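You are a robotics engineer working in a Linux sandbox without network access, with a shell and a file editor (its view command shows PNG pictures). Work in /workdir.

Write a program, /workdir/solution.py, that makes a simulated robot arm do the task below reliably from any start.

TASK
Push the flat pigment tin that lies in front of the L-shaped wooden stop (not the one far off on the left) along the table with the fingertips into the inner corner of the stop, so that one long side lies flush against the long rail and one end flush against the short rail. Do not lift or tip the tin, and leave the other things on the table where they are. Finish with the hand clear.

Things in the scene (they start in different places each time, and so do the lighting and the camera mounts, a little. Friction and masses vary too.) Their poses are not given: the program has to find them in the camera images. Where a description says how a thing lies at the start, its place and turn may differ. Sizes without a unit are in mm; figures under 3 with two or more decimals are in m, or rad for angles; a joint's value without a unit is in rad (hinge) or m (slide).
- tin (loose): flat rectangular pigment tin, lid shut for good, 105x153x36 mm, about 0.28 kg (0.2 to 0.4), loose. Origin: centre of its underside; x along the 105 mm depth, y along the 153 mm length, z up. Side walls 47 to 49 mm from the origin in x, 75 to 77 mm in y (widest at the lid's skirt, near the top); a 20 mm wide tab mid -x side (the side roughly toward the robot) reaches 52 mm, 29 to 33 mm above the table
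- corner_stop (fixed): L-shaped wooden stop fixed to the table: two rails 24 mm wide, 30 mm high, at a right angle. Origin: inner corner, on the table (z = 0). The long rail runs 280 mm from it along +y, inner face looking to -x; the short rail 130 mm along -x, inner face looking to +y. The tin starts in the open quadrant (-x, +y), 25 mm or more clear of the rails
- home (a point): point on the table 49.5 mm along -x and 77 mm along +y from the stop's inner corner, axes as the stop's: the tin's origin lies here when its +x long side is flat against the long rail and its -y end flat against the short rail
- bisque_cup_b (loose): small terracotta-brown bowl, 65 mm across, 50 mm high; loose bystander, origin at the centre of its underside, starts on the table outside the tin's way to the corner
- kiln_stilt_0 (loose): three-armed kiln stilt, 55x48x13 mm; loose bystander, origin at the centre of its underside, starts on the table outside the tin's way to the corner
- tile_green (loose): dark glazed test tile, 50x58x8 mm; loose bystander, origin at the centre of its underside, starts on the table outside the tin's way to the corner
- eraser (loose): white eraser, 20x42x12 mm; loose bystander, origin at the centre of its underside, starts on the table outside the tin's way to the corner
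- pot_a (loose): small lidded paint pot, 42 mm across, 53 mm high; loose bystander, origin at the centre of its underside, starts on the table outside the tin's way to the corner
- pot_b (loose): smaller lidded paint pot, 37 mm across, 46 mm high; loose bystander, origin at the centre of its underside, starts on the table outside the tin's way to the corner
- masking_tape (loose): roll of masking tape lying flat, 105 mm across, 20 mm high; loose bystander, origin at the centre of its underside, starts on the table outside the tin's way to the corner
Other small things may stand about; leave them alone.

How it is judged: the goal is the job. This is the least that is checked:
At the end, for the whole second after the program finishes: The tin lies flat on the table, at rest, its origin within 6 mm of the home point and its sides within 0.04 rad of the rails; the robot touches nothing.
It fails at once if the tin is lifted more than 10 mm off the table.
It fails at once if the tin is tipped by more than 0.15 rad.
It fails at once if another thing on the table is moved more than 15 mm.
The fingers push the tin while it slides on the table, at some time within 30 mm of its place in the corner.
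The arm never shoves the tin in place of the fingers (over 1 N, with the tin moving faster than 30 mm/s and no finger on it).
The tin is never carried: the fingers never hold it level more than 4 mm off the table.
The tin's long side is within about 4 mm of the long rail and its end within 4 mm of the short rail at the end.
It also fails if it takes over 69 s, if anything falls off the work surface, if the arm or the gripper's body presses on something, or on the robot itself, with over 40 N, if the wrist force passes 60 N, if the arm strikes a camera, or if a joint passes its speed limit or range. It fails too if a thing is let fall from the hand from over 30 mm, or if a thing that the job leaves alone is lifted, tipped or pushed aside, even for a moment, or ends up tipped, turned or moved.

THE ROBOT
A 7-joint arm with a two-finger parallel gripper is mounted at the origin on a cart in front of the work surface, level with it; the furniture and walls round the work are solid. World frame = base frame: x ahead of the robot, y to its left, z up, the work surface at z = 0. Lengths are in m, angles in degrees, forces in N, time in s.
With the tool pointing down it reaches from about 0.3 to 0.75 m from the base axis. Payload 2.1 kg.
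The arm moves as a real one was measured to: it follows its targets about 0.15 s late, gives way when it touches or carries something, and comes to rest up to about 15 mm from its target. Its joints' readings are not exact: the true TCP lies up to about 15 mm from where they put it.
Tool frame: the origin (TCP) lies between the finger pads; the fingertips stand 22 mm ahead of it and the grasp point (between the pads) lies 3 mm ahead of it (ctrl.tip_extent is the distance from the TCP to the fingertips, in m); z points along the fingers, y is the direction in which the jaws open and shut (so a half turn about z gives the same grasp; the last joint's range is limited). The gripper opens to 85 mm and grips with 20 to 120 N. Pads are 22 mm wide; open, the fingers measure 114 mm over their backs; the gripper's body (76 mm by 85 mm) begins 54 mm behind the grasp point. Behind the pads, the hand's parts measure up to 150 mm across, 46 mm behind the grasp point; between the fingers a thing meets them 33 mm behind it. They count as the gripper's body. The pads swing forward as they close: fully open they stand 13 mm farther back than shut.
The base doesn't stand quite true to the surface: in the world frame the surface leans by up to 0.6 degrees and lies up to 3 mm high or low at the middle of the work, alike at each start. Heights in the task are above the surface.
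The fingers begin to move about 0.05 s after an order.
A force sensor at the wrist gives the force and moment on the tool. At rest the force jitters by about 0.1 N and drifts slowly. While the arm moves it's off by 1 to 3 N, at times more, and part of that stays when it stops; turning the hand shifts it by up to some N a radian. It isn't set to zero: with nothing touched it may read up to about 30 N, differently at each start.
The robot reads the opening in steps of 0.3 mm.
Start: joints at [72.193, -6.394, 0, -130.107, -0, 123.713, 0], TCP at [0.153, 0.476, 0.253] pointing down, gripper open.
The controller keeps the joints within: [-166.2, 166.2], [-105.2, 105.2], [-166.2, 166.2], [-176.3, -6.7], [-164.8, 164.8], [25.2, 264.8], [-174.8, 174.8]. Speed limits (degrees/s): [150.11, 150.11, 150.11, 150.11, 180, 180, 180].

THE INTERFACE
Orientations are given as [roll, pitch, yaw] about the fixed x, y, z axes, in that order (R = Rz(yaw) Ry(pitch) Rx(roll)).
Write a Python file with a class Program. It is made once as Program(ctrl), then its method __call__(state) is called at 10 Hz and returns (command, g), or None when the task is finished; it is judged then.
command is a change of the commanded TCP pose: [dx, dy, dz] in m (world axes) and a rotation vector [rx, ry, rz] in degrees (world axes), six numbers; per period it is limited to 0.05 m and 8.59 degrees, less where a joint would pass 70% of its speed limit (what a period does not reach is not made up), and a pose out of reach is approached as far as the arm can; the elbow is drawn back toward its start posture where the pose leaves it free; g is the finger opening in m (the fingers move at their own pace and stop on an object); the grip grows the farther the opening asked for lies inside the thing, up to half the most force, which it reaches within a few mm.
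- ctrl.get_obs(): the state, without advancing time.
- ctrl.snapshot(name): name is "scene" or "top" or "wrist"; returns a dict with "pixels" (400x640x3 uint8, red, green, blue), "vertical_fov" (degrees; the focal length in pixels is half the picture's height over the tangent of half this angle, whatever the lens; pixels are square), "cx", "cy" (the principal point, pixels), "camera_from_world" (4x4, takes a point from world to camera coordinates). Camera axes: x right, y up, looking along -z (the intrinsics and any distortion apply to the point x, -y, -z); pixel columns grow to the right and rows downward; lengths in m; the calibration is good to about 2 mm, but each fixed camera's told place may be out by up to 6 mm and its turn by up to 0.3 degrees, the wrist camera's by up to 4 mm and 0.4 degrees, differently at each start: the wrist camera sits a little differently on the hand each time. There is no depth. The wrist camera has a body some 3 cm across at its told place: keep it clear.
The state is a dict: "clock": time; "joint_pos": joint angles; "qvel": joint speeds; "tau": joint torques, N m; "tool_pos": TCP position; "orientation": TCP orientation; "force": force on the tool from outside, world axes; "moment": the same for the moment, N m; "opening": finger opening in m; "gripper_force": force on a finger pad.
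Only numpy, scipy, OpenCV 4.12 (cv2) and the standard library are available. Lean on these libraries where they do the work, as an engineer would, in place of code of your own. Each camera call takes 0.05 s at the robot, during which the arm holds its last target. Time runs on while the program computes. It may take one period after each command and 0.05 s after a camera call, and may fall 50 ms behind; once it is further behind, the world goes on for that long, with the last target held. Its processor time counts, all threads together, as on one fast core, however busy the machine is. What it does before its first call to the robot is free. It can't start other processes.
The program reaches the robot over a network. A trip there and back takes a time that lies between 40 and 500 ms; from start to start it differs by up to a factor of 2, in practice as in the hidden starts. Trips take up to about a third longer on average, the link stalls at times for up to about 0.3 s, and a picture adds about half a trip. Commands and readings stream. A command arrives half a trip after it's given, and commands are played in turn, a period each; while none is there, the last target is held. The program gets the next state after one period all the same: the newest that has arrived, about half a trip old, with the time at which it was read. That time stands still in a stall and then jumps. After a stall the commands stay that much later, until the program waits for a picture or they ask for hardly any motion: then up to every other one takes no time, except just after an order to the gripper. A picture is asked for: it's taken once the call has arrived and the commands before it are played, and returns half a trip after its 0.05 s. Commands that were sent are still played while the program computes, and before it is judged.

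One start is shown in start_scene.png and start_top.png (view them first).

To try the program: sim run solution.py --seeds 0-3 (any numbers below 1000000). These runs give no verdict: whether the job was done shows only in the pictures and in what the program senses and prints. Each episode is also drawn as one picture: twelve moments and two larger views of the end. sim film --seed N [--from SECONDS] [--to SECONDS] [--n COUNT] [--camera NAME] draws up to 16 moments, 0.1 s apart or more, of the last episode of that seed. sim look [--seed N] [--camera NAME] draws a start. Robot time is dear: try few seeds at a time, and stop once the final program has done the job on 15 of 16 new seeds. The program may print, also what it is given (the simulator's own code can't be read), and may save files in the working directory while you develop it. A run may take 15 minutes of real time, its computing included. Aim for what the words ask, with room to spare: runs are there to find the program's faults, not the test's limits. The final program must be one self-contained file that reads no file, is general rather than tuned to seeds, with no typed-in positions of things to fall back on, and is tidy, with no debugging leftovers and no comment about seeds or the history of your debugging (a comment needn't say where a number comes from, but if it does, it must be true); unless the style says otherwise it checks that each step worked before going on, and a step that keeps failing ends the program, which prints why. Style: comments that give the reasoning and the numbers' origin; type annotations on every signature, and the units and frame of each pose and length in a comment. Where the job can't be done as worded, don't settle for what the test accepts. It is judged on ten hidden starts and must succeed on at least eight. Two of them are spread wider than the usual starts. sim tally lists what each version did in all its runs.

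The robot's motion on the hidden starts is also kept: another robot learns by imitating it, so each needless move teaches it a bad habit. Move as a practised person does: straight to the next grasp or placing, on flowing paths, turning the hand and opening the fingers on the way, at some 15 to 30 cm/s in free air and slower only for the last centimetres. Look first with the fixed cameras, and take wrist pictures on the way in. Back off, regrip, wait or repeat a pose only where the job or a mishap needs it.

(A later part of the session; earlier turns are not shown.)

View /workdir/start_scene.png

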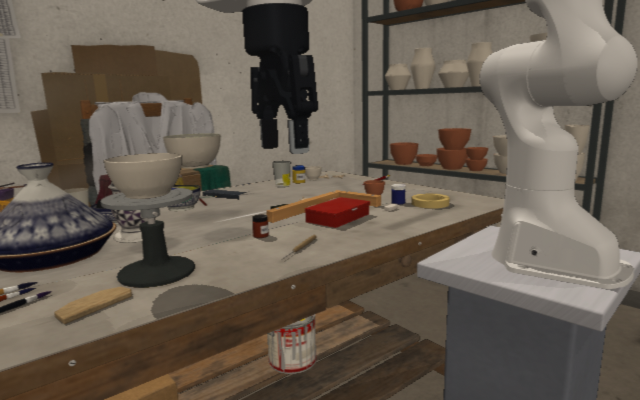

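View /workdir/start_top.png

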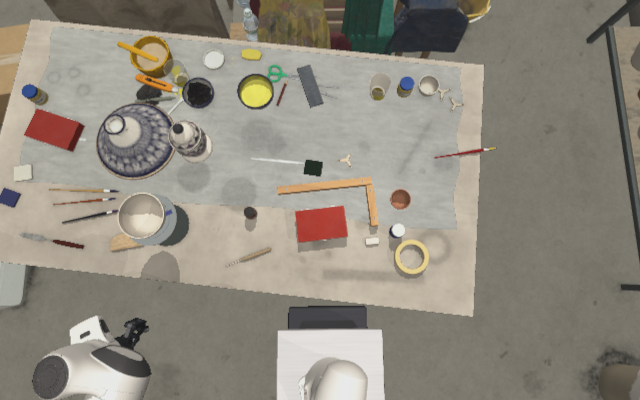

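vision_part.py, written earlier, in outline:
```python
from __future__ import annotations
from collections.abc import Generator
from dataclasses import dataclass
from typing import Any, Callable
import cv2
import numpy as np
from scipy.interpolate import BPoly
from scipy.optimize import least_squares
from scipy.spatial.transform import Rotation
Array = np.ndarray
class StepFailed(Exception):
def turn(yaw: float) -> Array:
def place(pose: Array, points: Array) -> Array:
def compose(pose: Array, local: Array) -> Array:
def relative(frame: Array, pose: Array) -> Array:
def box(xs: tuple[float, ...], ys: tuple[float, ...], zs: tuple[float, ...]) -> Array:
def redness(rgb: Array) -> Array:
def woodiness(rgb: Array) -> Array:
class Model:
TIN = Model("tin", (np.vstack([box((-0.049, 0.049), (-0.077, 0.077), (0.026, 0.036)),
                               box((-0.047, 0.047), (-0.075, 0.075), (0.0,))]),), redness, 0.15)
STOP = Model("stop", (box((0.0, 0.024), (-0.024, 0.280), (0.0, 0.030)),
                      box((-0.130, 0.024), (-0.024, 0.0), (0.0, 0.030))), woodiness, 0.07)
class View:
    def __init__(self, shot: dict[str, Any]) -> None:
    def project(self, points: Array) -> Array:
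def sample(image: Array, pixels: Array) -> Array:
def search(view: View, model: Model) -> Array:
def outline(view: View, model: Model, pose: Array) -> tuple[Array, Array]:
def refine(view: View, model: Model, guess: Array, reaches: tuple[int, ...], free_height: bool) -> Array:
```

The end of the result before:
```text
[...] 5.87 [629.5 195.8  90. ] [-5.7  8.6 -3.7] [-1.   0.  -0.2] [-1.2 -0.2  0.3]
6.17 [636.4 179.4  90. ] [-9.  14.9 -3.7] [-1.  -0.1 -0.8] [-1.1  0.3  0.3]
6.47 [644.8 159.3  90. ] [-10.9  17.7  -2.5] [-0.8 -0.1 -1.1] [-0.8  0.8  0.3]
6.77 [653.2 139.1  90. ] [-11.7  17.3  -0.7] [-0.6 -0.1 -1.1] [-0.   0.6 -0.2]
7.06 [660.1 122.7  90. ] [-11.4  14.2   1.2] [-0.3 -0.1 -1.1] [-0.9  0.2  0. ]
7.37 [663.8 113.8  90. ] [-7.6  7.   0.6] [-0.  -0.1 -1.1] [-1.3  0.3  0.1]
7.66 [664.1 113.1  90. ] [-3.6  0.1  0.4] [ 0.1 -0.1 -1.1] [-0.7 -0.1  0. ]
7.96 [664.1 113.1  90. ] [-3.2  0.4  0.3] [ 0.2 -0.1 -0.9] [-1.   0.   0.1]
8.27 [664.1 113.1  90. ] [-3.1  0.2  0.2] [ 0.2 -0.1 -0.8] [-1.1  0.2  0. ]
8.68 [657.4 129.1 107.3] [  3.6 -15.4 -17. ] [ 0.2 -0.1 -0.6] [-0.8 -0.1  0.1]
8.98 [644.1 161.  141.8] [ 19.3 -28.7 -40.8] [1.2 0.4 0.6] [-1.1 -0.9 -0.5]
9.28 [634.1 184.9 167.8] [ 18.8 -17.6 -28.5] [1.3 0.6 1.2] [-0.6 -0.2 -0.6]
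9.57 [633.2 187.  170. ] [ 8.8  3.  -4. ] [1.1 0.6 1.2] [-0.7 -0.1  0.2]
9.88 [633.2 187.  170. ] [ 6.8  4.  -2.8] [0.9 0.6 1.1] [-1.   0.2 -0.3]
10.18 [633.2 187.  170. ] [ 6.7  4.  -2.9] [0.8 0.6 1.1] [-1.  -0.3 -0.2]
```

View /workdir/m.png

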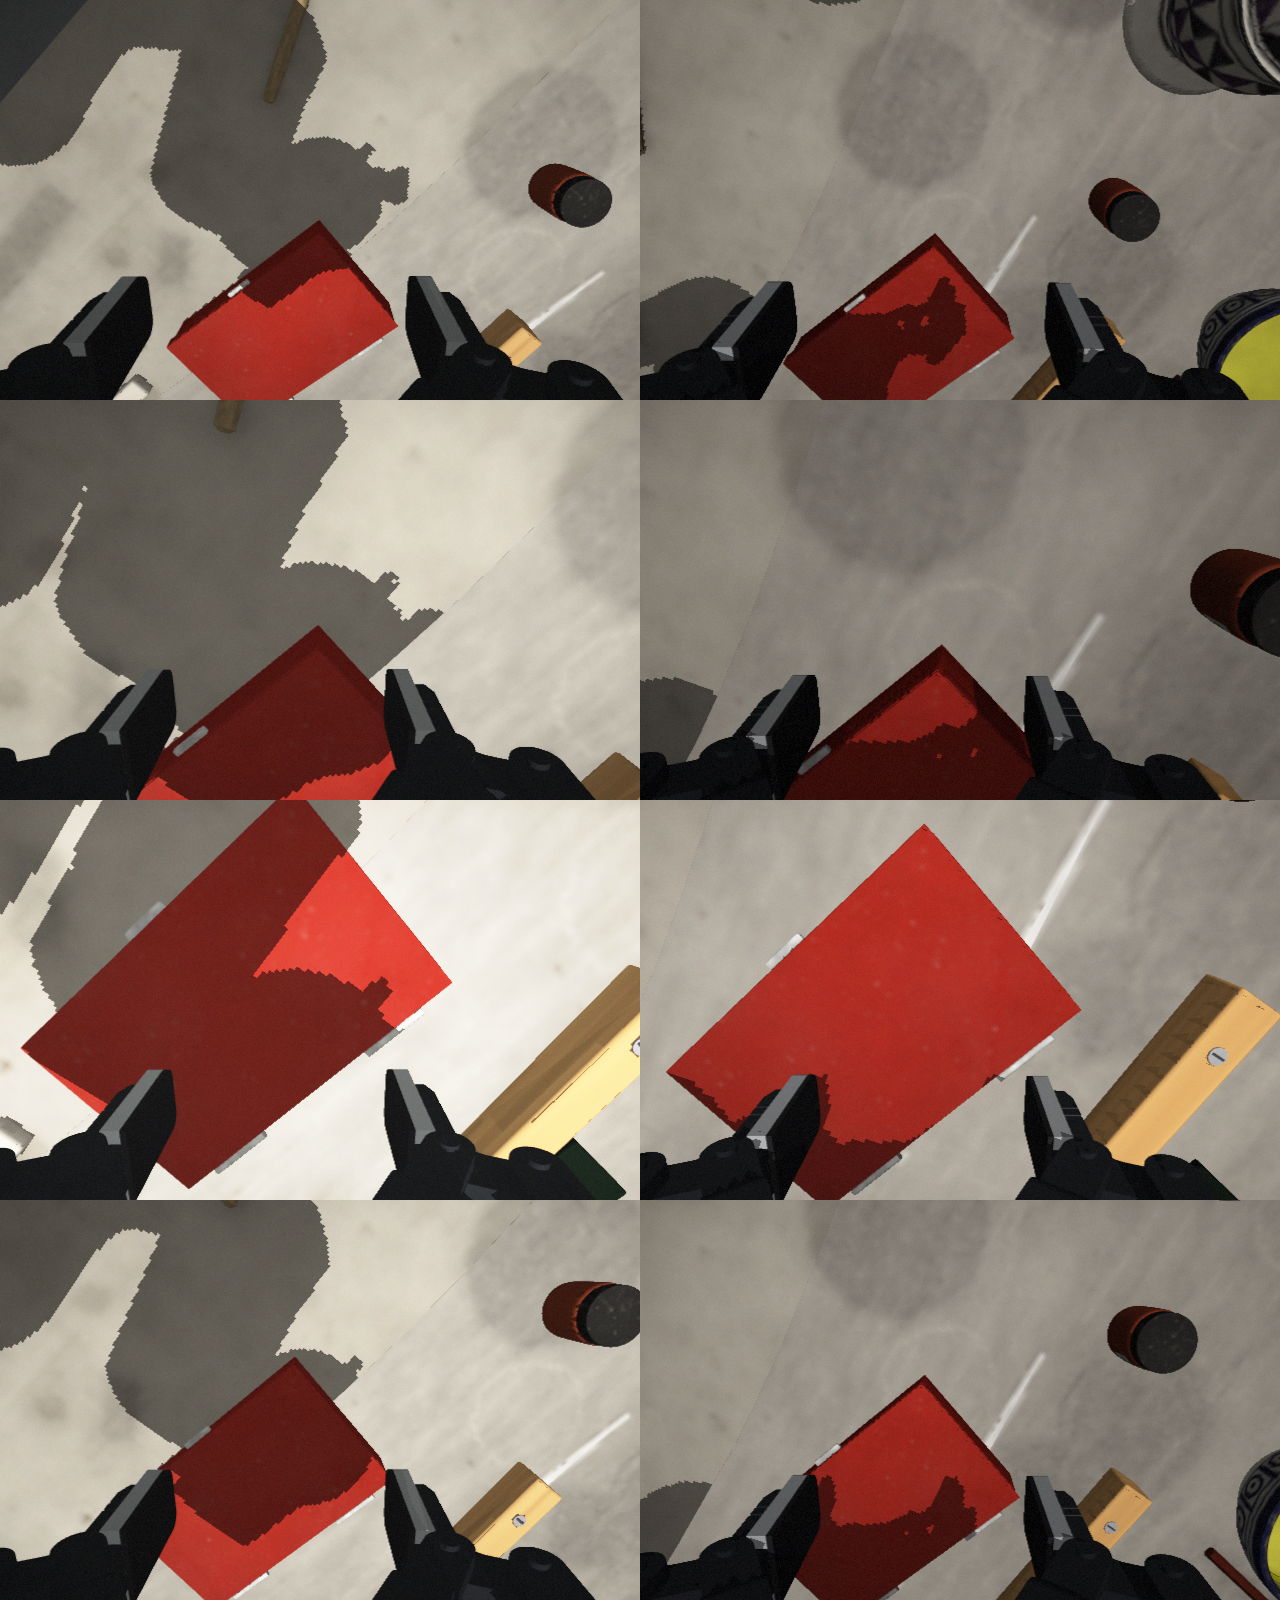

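```bash
cd /workdir; cat > v4.py <<'E'
import pickle,glob,os,time
from vision_part import *
np.set_printoptions(precision=1,suppress=True,linewidth=200)
def wv(s):
    v=View(s);b=cv2.blur(s['pixels'],(3,3))
    hand=((b[...,0]<40)&(b[...,0].astype(int)-b[...,2]<8)).astype('u1')
    v.usable=1-cv2.dilate(hand,np.ones((7,7),'u1')).astype('f4');return v
for k,fn in enumerate(sorted(glob.glob('data/p_*.pkl'))):
    log,shots,tin,stop=pickle.load(open(fn,'rb'));V=[]
    px=shots[1][0]['pixels'];print(px[380,30],px[320,130],px[380,500],px[245,300],px[230,320])
    for s,o in shots:
        t=time.process_time();v=wv(s);p=refine(v,TIN,tin,(45,10,3),True);print('   ',(p-tin)*[1e3,1e3,1e3,57.3],time.process_time()-t);V.append(v)
    def res(x):
        P=np.vstack([box((-x[4],x[4]),(-x[5],x[5]),(.028,.036)),box((-x[6],x[6]),(-x[7],x[7]),(0,))]);r=[]
        for v in V:
            im=v.project(place(x[:4],P));h=im[cv2.convexHull(im.astype('f4'),returnPoints=False).ravel()]
            d=np.roll(h,-1,0)-h;n=np.c_[d[:,1],-d[:,0]];n/=np.linalg.norm(n,axis=1)[:,None]
            r.append((v.dbg[0][0]@n.T-(h*n).sum(1)).max(1))
        return np.concatenate(r)
    f=least_squares(res,np.r_[p,.049,.077,.047,.075],loss='soft_l1',f_scale=.5,x_scale=1e-3)
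    print((f.x[:4]-tin)*1e3,f.x[4:]*1e3,np.median(abs(f.fun)))
E
python3 v4.py
```

```text
[6 7 7] [ 7 10  9] [13 17 16] [65 13 11] [66 17 13]
tin n 78 of 77 med 0.24 fall 0.53
    [ 8.9 -5.1  5.8  0.7] 0.018584802999999983
tin n 81 of 79 med 0.22 fall 0.54
    [ 8.7 -5.3  5.9  0.8] 0.01460629499999988
tin n 30 of 28 med 0.16 fall 0.52
    [ 8.  -2.3  0.6  0.9] 0.015075553999999824
tin n 83 of 83 med 0.48 fall 0.53
    [ 4.  -3.1  4.4  0.6] 0.014909204000000065
tin n 77 of 73 med 0.47 fall 0.54
    [ 6.6 -5.1  5.3  0.6] 0.01313206499999997
[ 2.5  3.  22.6  7.7] [44.2 70.4 44.5 72.4] 0.6545290383356246
[ 9 13 17] [0 6 2] [ 9 11 13] [65 10  6] [149 144 133]
tin n 77 of 74 med 0.15 fall 0.53
    [  6.2 -17.7   4.6   0.4] 0.015566273999999991
tin n 73 of 68 med 0.19 fall 0.52
    [  6.1 -18.3   4.1   0.6] 0.01492012400000009
tin n 29 of 27 med 0.19 fall 0.5
    [  4.1 -15.3   1.5   0.7] 0.014186374999999973
tin n 82 of 81 med 0.3 fall 0.58
    [  1.  -14.7   2.5   0.7] 0.015363004000000124
tin n 69 of 66 med 0.22 fall 0.53
    [  4.3 -17.5   2.6   0.6] 0.013995924000000048
[  2.2 -10.9  13.8  10.2] [47.2 73.2 43.6 73.2] 0.6436794493396576
```

```bash
cd /workdir; cat > solution.py <<'E'
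"""Push the pigment tin into the corner of the L-shaped stop.

The two fingertips straddle the tin's free corner, one on the long side and one on
the end. Two contacts steer the tin's turn as well as its place, and each finger
faces one rail, so a single diagonal stroke brings the tin home and seats it.

1. The top camera finds the tin and the stop.
2. A wrist picture on the way in finds the tin again. That camera's told pose comes
   from the joint readings, so their error (up to 15 mm) drops out.
3. The stroke slides and turns the tin; the wrist force ends it at the rails.
4. The hand rises clear, and a wrist picture measures the gaps to the rails.

A "pose" is [x, y, z, yaw] in m and rad, in the world frame unless said otherwise.
The hand always points down; its pose is the TCP and the heading of the tool's x axis.
"""
from collections import deque
from collections.abc import Callable, Iterator
from typing import Any, NamedTuple

import cv2
import numpy as np
from scipy.interpolate import CubicHermiteSpline
from scipy.optimize import least_squares

Array = np.ndarray
State = dict[str, Any]
Command = tuple[list[float], float]
Waypoint = tuple[float, Array, Array]  # s since the one before, pose, its rate (m/s, rad/s)

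PERIOD = 0.1  # s
ATTEMPTS = 3  # a stroke takes under 15 s, so three fit in the 69 s allowed

# From the task: the tin's half sizes at the lid's skirt (m, tin frame), and its
# pose when seated (stop frame).
HALF_DEPTH, HALF_LENGTH = 0.049, 0.077
HOME = np.array([-0.0495, 0.077, 0.0, 0.0])

# The straddle. This opening and heading put one pad 22 mm from the middle of the long
# side (12 mm clear of the tab) and the other at the middle of the end.
OPEN, STRADDLE = 0.085, 0.072  # m between the pads
HEADING = np.radians(-40.0)    # rad, tin frame
PAD_HALF_WIDTH = 0.011         # m; the pads' leading edges make the contact
# TCP above the table, m. At this opening the fingertips are some 14 mm below the TCP, so they
# clear the table by 14 mm and cover the upper 22 mm of the tin's wall.
PUSH_HEIGHT = 0.028

FREE_SPEED = 0.24  # m/s, mean in free air
PUSH_SPEED = 0.07  # m/s, mean while sliding the tin
SEAT_SPEED = 0.02  # m/s, at the rails

# The tin weighs at most 4 N, so a finger that pushes with twice that has met a rail.
SEAT_FORCE = 8.0  # N, toward each rail
MAX_FORCE = 22.0  # N; ends a move well short of the 40 and 60 N limits

# The task allows 4 mm and 0.04 rad; the rest is left for the error of the picture.
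MAX_GAP, MAX_SKEW = 0.0025, 0.025  # m, rad


class StepFailed(Exception):
    """A step did not work; the message says why."""


# ------------------------------------------------------------------ geometry

def turn(yaw: float) -> Array:
    """3x3 rotation by yaw (rad) about z."""
    c, s = np.cos(yaw), np.sin(yaw)
    return np.array([[c, -s, 0.0], [s, c, 0.0], [0.0, 0.0, 1.0]])


def place(frame: Array, points: Array) -> Array:
    """World points (m) of points given in the frame of the pose `frame`."""
    return points @ turn(frame[3]).T + frame[:3]


def compose(frame: Array, local: Array) -> Array:
    """World pose of a pose given in the frame of the pose `frame`."""
    return np.append(place(frame, local[:3]), frame[3] + local[3])


def relative(frame: Array, pose: Array) -> Array:
    """A world pose in the frame of the pose `frame`: the inverse of compose."""
    return np.append((pose[:3] - frame[:3]) @ turn(frame[3]), pose[3] - frame[3])


def along(hand: Array, ahead: float, up: float) -> Array:
    """World offset (m) or rate (m/s) of a pose, along the hand's heading and upward."""
    return np.array([ahead * np.cos(hand[3]), ahead * np.sin(hand[3]), up, 0.0])


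def box(xs: tuple[float, ...], ys: tuple[float, ...], zs: tuple[float, ...]) -> Array:
    """Corners (m) of an axis-aligned box."""
    return np.array([[x, y, z] for x in xs for y in ys for z in zs])


def straddling(tin: Array) -> Array:
    """Hand pose at which the pads touch the -x side and the +y end of a tin at this pose."""
    c, s = np.cos(HEADING), np.sin(HEADING)
    x = -HALF_DEPTH - STRADDLE / 2 * s - PAD_HALF_WIDTH * c  # m, tin frame
    y = HALF_LENGTH - STRADDLE / 2 * c - PAD_HALF_WIDTH * s
    return compose(tin, np.array([x, y, PUSH_HEIGHT, HEADING]))


# -------------------------------------------------------------------- vision
# Colours are ratios, so that lighting and the arm's shadow hardly change them.
# The 15 grey levels in the divisors keep the noise of black pixels down.

def redness(rgb: Array) -> Array:
    """High on the red tin, low on wood and table."""
    return (rgb[..., 0] - rgb[..., 1]) / (rgb[..., 0] + 15.0)


def yellowness(rgb: Array) -> Array:
    """High on the wooden stop, low on tin and table."""
    return (np.minimum(rgb[..., 0], rgb[..., 1]) - rgb[..., 2]) / (rgb[..., 1] + 15.0)


class Model(NamedTuple):
    """What a thing looks like."""
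    name: str
    parts: tuple[Array, ...]  # corners of its convex parts (m, own frame), from the task
    colour: Callable[[Array], Array]
    contrast: float  # usual fall of the colour across its outline, measured in top pictures


TIN = Model("tin", (np.vstack([
    box((-HALF_DEPTH, HALF_DEPTH), (-HALF_LENGTH, HALF_LENGTH), (0.026, 0.036)),
    box((-0.047, 0.047), (-0.075, 0.075), (0.0,))]),), redness, 0.5)
STOP = Model("stop", (box((0.0, 0.024), (-0.024, 0.280), (0.0, 0.030)),
                      box((-0.130, 0.024), (-0.024, 0.0), (0.0, 0.030))), yellowness, 0.2)


class View:
    """A picture with its pinhole calibration."""

    def __init__(self, shot: dict[str, Any]) -> None:
        self.rgb = cv2.GaussianBlur(shot["pixels"].astype(np.float32), (3, 3), 0.6)
        self.focal = self.rgb.shape[0] / 2 / np.tan(np.radians(shot["vertical_fov"]) / 2)  # px
        self.centre = np.array([shot["cx"], shot["cy"]])  # px
        self.from_world = np.asarray(shot["camera_from_world"])
        self.usable = np.ones(self.rgb.shape[:2], np.float32)

    def project(self, points: Array) -> Array:
        """Pixels (column, row) of world points (m)."""
        p = points @ self.from_world[:3, :3].T + self.from_world[:3, 3]
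        return self.centre + self.focal * p[..., :2] * [1, -1] / -p[..., 2:]

    def hide(self, mask: Array) -> None:
        """Ignore an occluder and 2 px round it, so its edge is not taken for an outline."""
        self.usable[cv2.dilate(mask.astype(np.uint8), np.ones((5, 5), np.uint8)) > 0] = 0.0


def sample(image: Array, pixels: Array) -> Array:
    """The image at a 2-D array of pixels; zero outside it."""
    return cv2.remap(image, pixels.astype(np.float32), None, cv2.INTER_LINEAR)


def search(view: View, model: Model) -> Array:
    """Rough pose of a thing, by matching its footprint in a plan view of the table."""
    cell = 0.006  # m, two pixels of the top camera
    # The table in front of the arm (m, world); the other tin lies well to the left of this.
    xs, ys = np.arange(0.2, 1.0, cell), np.arange(-0.55, 0.55, cell)
    top = np.vstack(model.parts)[:, 2].max()  # m above the table
    grid = np.stack(np.meshgrid(xs, ys, [top]), -1)[:, :, 0]
    plan = np.clip(sample(model.colour(view.rgb), view.project(grid)), 0.0, 2 * model.contrast)
    best, pose = -1.0, np.zeros(4)
    # The tin's tab side, and with it the stop's open side, faces the robot roughly.
    for yaw in np.radians(np.arange(-60, 61, 4)):
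        parts = [(part @ turn(yaw).T)[:, :2] for part in model.parts]
        low, high = np.vstack(parts).min(0) - 0.02, np.vstack(parts).max(0) + 0.02  # m, with a rim
        template = np.zeros(np.ceil((high - low) / cell).astype(int)[::-1], np.float32)
        for part in parts:
            corners = np.rint((part - low) / cell * 16).astype(np.int32)  # 1/16 cells: shift=4
            cv2.fillConvexPoly(template, cv2.convexHull(corners), 1.0, shift=4)
        _, score, _, (i, j) = cv2.minMaxLoc(cv2.matchTemplate(plan, template, cv2.TM_CCOEFF_NORMED))
        if score > best:
            best, pose = score, np.array([xs[i] - low[0], ys[j] - low[1], 0.0, yaw])
    if best < 0.5:  # the real things correlate at about 0.8 to 0.9
        raise StepFailed(f"the top camera shows no {model.name} (best match {best:.2f})")
    return pose


def outline(view: View, model: Model, pose: Array) -> tuple[Array, Array]:
    """Points (m, model frame) along a thing's silhouette, and its outward normals in the picture."""
    points, normals, hulls = [], [], []
    for part in model.parts:
        image = view.project(place(pose, part)).astype(np.float32)
        order = cv2.convexHull(image, returnPoints=False).ravel()
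        hulls.append(image[order])
        for i, j in zip(order, np.roll(order, -1)):
            length = np.linalg.norm(part[j] - part[i])  # m
            du, dv = image[j] - image[i]
            for distance in np.arange(0.008, length - 0.008, 0.005):  # m; corners blur, skip them
                points.append(part[i] + distance / length * (part[j] - part[i]))
                normals.append(np.array([dv, -du]) / np.hypot(du, dv))
    points, normals = np.array(points), np.array(normals)
    beside = view.project(place(pose, points)) + 2 * normals  # px
    outer = [all(cv2.pointPolygonTest(hull, tuple(p), False) < 0 for hull in hulls) for p in beside]
    return points[outer], normals[outer]


def refine(view: View, model: Model, guess: Array, reaches: tuple[int, ...],
           free_height: bool = False) -> Array:
    """Pose that lays the thing's silhouette on the colour edges of the picture.

    Each round looks for the edges within its reach (px) of the last round's silhouette.
    A close view also gives the height, from how large the thing appears.
    """
    colour = model.colour(view.rgb)
    # px per m or rad: so weak that it only holds what the picture leaves open.
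    pull = np.array([20.0, 20.0, 40.0 if free_height else 1e5, 10.0])
    pose = guess
    for reach in reaches:
        points, normals = outline(view, model, pose)
        steps = np.arange(-reach - 1.5, reach + 1.6, 0.25)  # px; an edge spans 3 px, or 12 steps
        rays = view.project(place(pose, points))[:, None] + steps[:, None] * normals[:, None]
        values, usable = sample(colour, rays), sample(view.usable, rays) > 0.99
        fall = (values[:, :-12] - values[:, 12:]) * (usable[:, :-12] & usable[:, 12:])
        found = fall.max(1) > 0.4 * model.contrast
        if found.sum() < 20:  # 10 cm of outline
            raise StepFailed(f"too little of the {model.name}'s outline is in the picture")
        edges = rays[np.arange(len(rays)), fall.argmax(1) + 6]

        def misses(trial: Array) -> Array:
            """Distances (px) from the silhouette at a trial pose to the edges, then the pull."""
            across = ((view.project(place(trial, points)) - edges) * normals).sum(1)
            return np.append(across[found], pull * (trial - guess))

        fit = least_squares(misses, pose, loss="soft_l1", f_scale=0.5, ftol=1e-3, max_nfev=20,
                            x_scale=[1e-3, 1e-3, 1e-3, 1e-2])
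        pose = fit.x
    miss = np.median(np.abs(fit.fun[:-4]))  # px; a good fit leaves about 0.5 or less
    if miss > 1.5:
        raise StepFailed(f"the {model.name}'s outline misses the picture by {miss:.1f} px")
    return pose


# -------------------------------------------------------------------- motion

class Arm:
    """Streams poses to the robot and keeps its latest readings."""

    LAG = 3  # periods from a command until the readings show it, measured in free air

    def __init__(self, state: State) -> None:
        self.state = state
        self.wanted = self.pose()  # pose last asked for
        self.rate = np.zeros(4)    # its rate, m/s and rad/s
        self.trim = np.zeros(4)    # added to it to make up for joint friction, m and rad
        self.sent = self.wanted    # pose the controller holds as its target
        self.recent = deque([self.wanted] * self.LAG, maxlen=self.LAG)
        self.opening = OPEN
        self.free_forces = deque([state["force"]], maxlen=10)  # N, with nothing touched

    def pose(self) -> Array:
        """The hand's pose by the joint readings."""
        return np.append(self.state["tool_pos"], np.radians(self.state["orientation"][2]))

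    def force(self) -> Array:
        """Contact force on the hand (N, world), less the sensor's offset."""
        return self.state["force"] - np.median(self.free_forces, axis=0)

    def note_free(self) -> None:
        """Count this force reading toward the sensor's offset."""
        self.free_forces.append(self.state["force"])

    def correct(self, axes: list[int]) -> None:
        """Integrate the following error on these axes; the low gain allows for the lag."""
        self.trim[axes] += 0.12 * (self.recent[0] - self.pose())[axes]
        most = np.array([0.015, 0.015, 0.010, 0.05])  # m and rad
        self.trim = np.clip(self.trim, -most, most)

    def command(self, pose: Array) -> Command:
        """The step that makes this pose the target."""
        self.wanted = pose
        self.recent.append(pose)
        step = pose + self.trim - self.sent
        self.sent = pose + self.trim
        return [*step[:3], 0.0, 0.0, np.degrees(step[3])], self.opening

    def path(self, *waypoints: Waypoint) -> Iterator[Array]:
        """Poses, one a period, of a smooth path that carries on from the present motion."""
        spans, poses, rates = zip(*waypoints)
        ticks = np.cumsum([0] + [max(1, round(span / PERIOD)) for span in spans])
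        spline = CubicHermiteSpline(ticks * PERIOD, [self.wanted, *poses], [self.rate, *rates])
        for tick in range(1, ticks[-1] + 1):
            self.rate = spline(tick * PERIOD, 1)
            yield spline(tick * PERIOD)


# ------------------------------------------------------------------- the job

class Program:
    """Runs the job as a generator that gives one command a period."""

    def __init__(self, ctrl: Any) -> None:
        cv2.setNumThreads(1)  # the time of all threads is charged
        self.ctrl = ctrl
        self.arm = Arm(ctrl.get_obs())
        self.steps = self.run()

    def __call__(self, state: State) -> Command | None:
        self.arm.state = state
        try:
            return next(self.steps, None)
        except StepFailed as reason:
            print(f"Giving up: {reason}.")
            return None

    def run(self) -> Iterator[Command]:
        """Look, reach, push, check; push again only if the check fails."""
        tin, stop = self.look("top", self.survey)
        yield from self.reach(tin)
        # The top camera gives the stop well relative to the tin, so it moves with the new fix.
        stop_from_tin = relative(tin, stop)
        tin = self.look("wrist", lambda view: self.find_tin(view, tin))
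        stop = compose(tin, stop_from_tin)

        for _ in range(ATTEMPTS):
            try:
                yield from self.descend(tin)
                start, tin = tin, compose(stop, HOME)
                yield from self.slide(start, tin)
                yield from self.seat(stop)
            except StepFailed as reason:
                print(f"Stroke cut short: {reason}.")
            yield from self.withdraw()
            tin, stop = self.look("wrist", lambda view: self.inspect(view, tin, stop))
            error = relative(stop, tin) - HOME  # m and rad, stop frame
            print(f"Gap {-error[0] * 1e3:.1f} mm to the long rail, {error[1] * 1e3:.1f} mm to the "
                  f"short rail, skew {error[3]:.3f} rad.")
            if np.abs(error[:2]).max() < MAX_GAP and abs(error[3]) < MAX_SKEW:
                print("The tin is seated and the hand is clear.")
                return
        raise StepFailed(f"the tin is not seated after {ATTEMPTS} strokes")

    def look(self, camera: str, measure: Callable[[View], Any]) -> Any:
        """Measure in a fresh picture; if that fails, once more in another."""
        try:
            return measure(View(self.ctrl.snapshot(camera)))
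        except StepFailed as reason:
            print(f"Looking again: {reason}.")
            return measure(View(self.ctrl.snapshot(camera)))

    @staticmethod
    def survey(view: View) -> tuple[Array, Array]:
        """Poses of the tin and the stop in a top picture."""
        tin, stop = (refine(view, model, search(view, model), (4, 2)) for model in (TIN, STOP))
        x, y, _, _ = relative(stop, tin)  # m, stop frame
        if x > 0 or y < 0:
            raise StepFailed("the tin found is not in front of the stop")
        return tin, stop

    @staticmethod
    def find_tin(view: View, guess: Array) -> Array:
        """Pose of the tin in a wrist picture."""
        red, blue = view.rgb[..., 0], view.rgb[..., 2]
        view.hide((red < 35) & (red - blue < 8))  # the black fingers
        # 50 px is some 35 mm here: the errors of the arm and both cameras together.
        return refine(view, TIN, guess, (50, 12, 3), free_height=True)

    def inspect(self, view: View, tin: Array, stop: Array) -> tuple[Array, Array]:
        """Poses of the tin and the stop from one wrist picture, so their errors are shared."""
        tin = self.find_tin(view, tin)
        view.hide(redness(view.rgb) > 0.7 * TIN.contrast)  # the tin covers the rails' inner faces
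        on_table = np.array([stop[0], stop[1], tin[2], stop[3]])
        return tin, refine(view, STOP, on_table, (20, 6, 3))

    def reach(self, tin: Array) -> Iterator[Command]:
        """Swing over to the tin, above everything on the way, turning the hand meanwhile."""
        arm, hand = self.arm, straddling(tin)
        # From here (m) the camera sees all four sides of the tin between the open fingers.
        lookout = hand + along(hand, -0.055, 0.17)
        change = lookout - arm.wanted
        # A mean 0.9 rad/s keeps the spline's peak under the controller's 1.5 rad/s.
        span = max(np.linalg.norm(change[:3]) / FREE_SPEED, abs(change[3]) / 0.9)
        for pose in arm.path((span, lookout, along(hand, 0.05, -0.09))):
            arm.note_free()
            yield arm.command(pose)
        if np.linalg.norm((arm.pose() - arm.recent[0])[:3]) > 0.1:  # m; more than a stall explains
            raise StepFailed("the arm did not follow the path to the tin")

    def descend(self, tin: Array) -> Iterator[Command]:
        """Come down behind the tin's free corner and curve forward into the push."""
        arm, hand = self.arm, straddling(tin)
        arm.opening = STRADDLE
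        # 30 mm back leaves each finger about 20 mm from its wall as it passes the lid.
        beside = hand + along(hand, -0.030, 0.020)
        level = hand + along(hand, -0.012, 0.0)
        for pose in arm.path((1.0, beside, along(hand, 0.015, -0.08)),
                             (0.5, level, along(hand, 0.05, 0.0))):
            self.guard("on the way down")
            arm.note_free()
            arm.correct([0, 1, 2, 3])
            yield arm.command(pose)

    def slide(self, start: Array, home: Array) -> Iterator[Command]:
        """Push the tin from one pose to the other, squaring it up before it meets a rail."""
        arm, first, last = self.arm, straddling(start), straddling(home)
        square = straddling(np.append(0.2 * start[:3] + 0.8 * home[:3], home[3]))
        length = np.linalg.norm((home - start)[:2])  # m
        heading = np.append((home - start)[:2], [0.0, 0.0]) / max(length, 1e-6)
        if length > 0.03:
            waypoints = [(0.3, first, along(first, 0.04, 0.0)),
                         (0.8 * length / PUSH_SPEED, square, heading * PUSH_SPEED),
                         (0.4 * length / (PUSH_SPEED + SEAT_SPEED), last, heading * SEAT_SPEED)]
        else:  # a tin that is nearly home only needs the slow end of the stroke
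            span = np.linalg.norm((last - arm.wanted)[:3]) / (1.5 * SEAT_SPEED)
            waypoints = [(span, last, along(last, SEAT_SPEED, 0.0))]
        for pose in arm.path(*waypoints):
            self.guard("while sliding the tin")
            arm.correct([2, 3])
            yield arm.command(pose)

    def seat(self, stop: Array) -> Iterator[Command]:
        """Lean on until the tin stands still under a firm push toward each rail."""
        arm = self.arm
        toward = turn(stop[3])[:, :2].T * [[1], [-1]]  # world directions to the long and short rail
        places = deque(maxlen=4)  # m along those directions, over the last 0.3 s
        clock = None
        for _ in range(50):  # 5 s
            self.guard("at the rails")
            step = np.zeros(3)  # m, world
            if arm.state["clock"] != clock:  # in a stall of the link, do not push on blindly
                clock = arm.state["clock"]
                push = -toward @ arm.force()  # N
                places.append(toward @ arm.pose()[:3])
                still = len(places) == places.maxlen and np.ptp(places, axis=0).max() < 0.0007
                if still and push.min() > 0.75 * SEAT_FORCE:
                    return
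                step = np.clip((SEAT_FORCE - push) / 5.0, -1, 1) * SEAT_SPEED * PERIOD @ toward
                arm.correct([2])
            yield arm.command(arm.wanted + np.append(step, 0.0))
        raise StepFailed("the tin did not come to rest against both rails")

    def withdraw(self) -> Iterator[Command]:
        """Ease off the tin first, so the pads cannot drag it up, then rise clear."""
        arm = self.arm
        hand = np.append(arm.pose()[:3], arm.wanted[3])
        arm.rate = np.zeros(4)
        arm.opening = OPEN
        # From the top (m) the camera sees the tin and both rails.
        for pose in arm.path((0.5, hand + along(hand, -0.010, 0.003), along(hand, -0.03, 0.04)),
                             (1.0, hand + along(hand, -0.015, 0.17), np.zeros(4))):
            yield arm.command(pose)

    def guard(self, where: str) -> None:
        """End the stroke if the hand has run into something."""
        force = np.linalg.norm(self.arm.force())  # N
        if force > MAX_FORCE:
            raise StepFailed(f"the hand met {force:.0f} N {where}")
E
cat > devtail.py <<'E'

import pickle
_P=Program
class _C:
    def __init__(s,c): s.c=c;s.shots=[]
    def get_obs(s): return s.c.get_obs()
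    def snapshot(s,n): r=s.c.snapshot(n);s.shots.append(r);return r
class Program(_P):
    def __init__(s,c): super().__init__(_C(c));s.log=[];s.res=[]
    def look(s,c,m): r=super().look(c,m);s.res.append(r);return r
    def __call__(s,st):
        r=super().__call__(st);g=s.steps.gi_yieldfrom
        s.log.append((g.__name__ if g else '',st,s.arm.wanted.copy(),s.arm.trim.copy(),s.arm.force()))
        if r is None:
            k=int(s.ctrl.shots[0]['camera_from_world'][1,3]*-1e6);print('log',k)
            pickle.dump((s.log,s.ctrl.shots,s.res),open('/workdir/data/r_%d.pkl'%k,'wb'))
        return r
E
cat > show.py <<'E'
import sys,pickle
from solution import *
np.set_printoptions(precision=1,suppress=True,linewidth=200,formatter={'float':'{:6.1f}'.format})
U=np.array([1e3,1e3,1e3,57.3])
for k in sys.argv[1:]:
    log,shots,res=pickle.load(open(f'data/r_{k}.pkl','rb'))
    stop=compose(res[1],relative(*res[0]));H=relative(stop,straddling(compose(stop,HOME)))
    print(k,(res[1]-res[0][0])*U)
    for n,st,w,t,f in log:
        if n!='reach':
            p=np.append(st['tool_pos'],np.radians(st['orientation'][2]))
            print('%-8s %.2f'%(n,st['clock']),(relative(stop,w)-H)*U,(relative(stop,p)-H)*U,t*U,f@turn(stop[3]),(st['orientation'][:2]-[180,0]+180)%360-180,'%.1f'%(st['opening']*1e3))
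E
cat solution.py devtail.py > dev.py; sim run dev.py --seeds 2-3 | tee o.txt; python3 show.py $(awk '/ log /{print $2}' o.txt)
```

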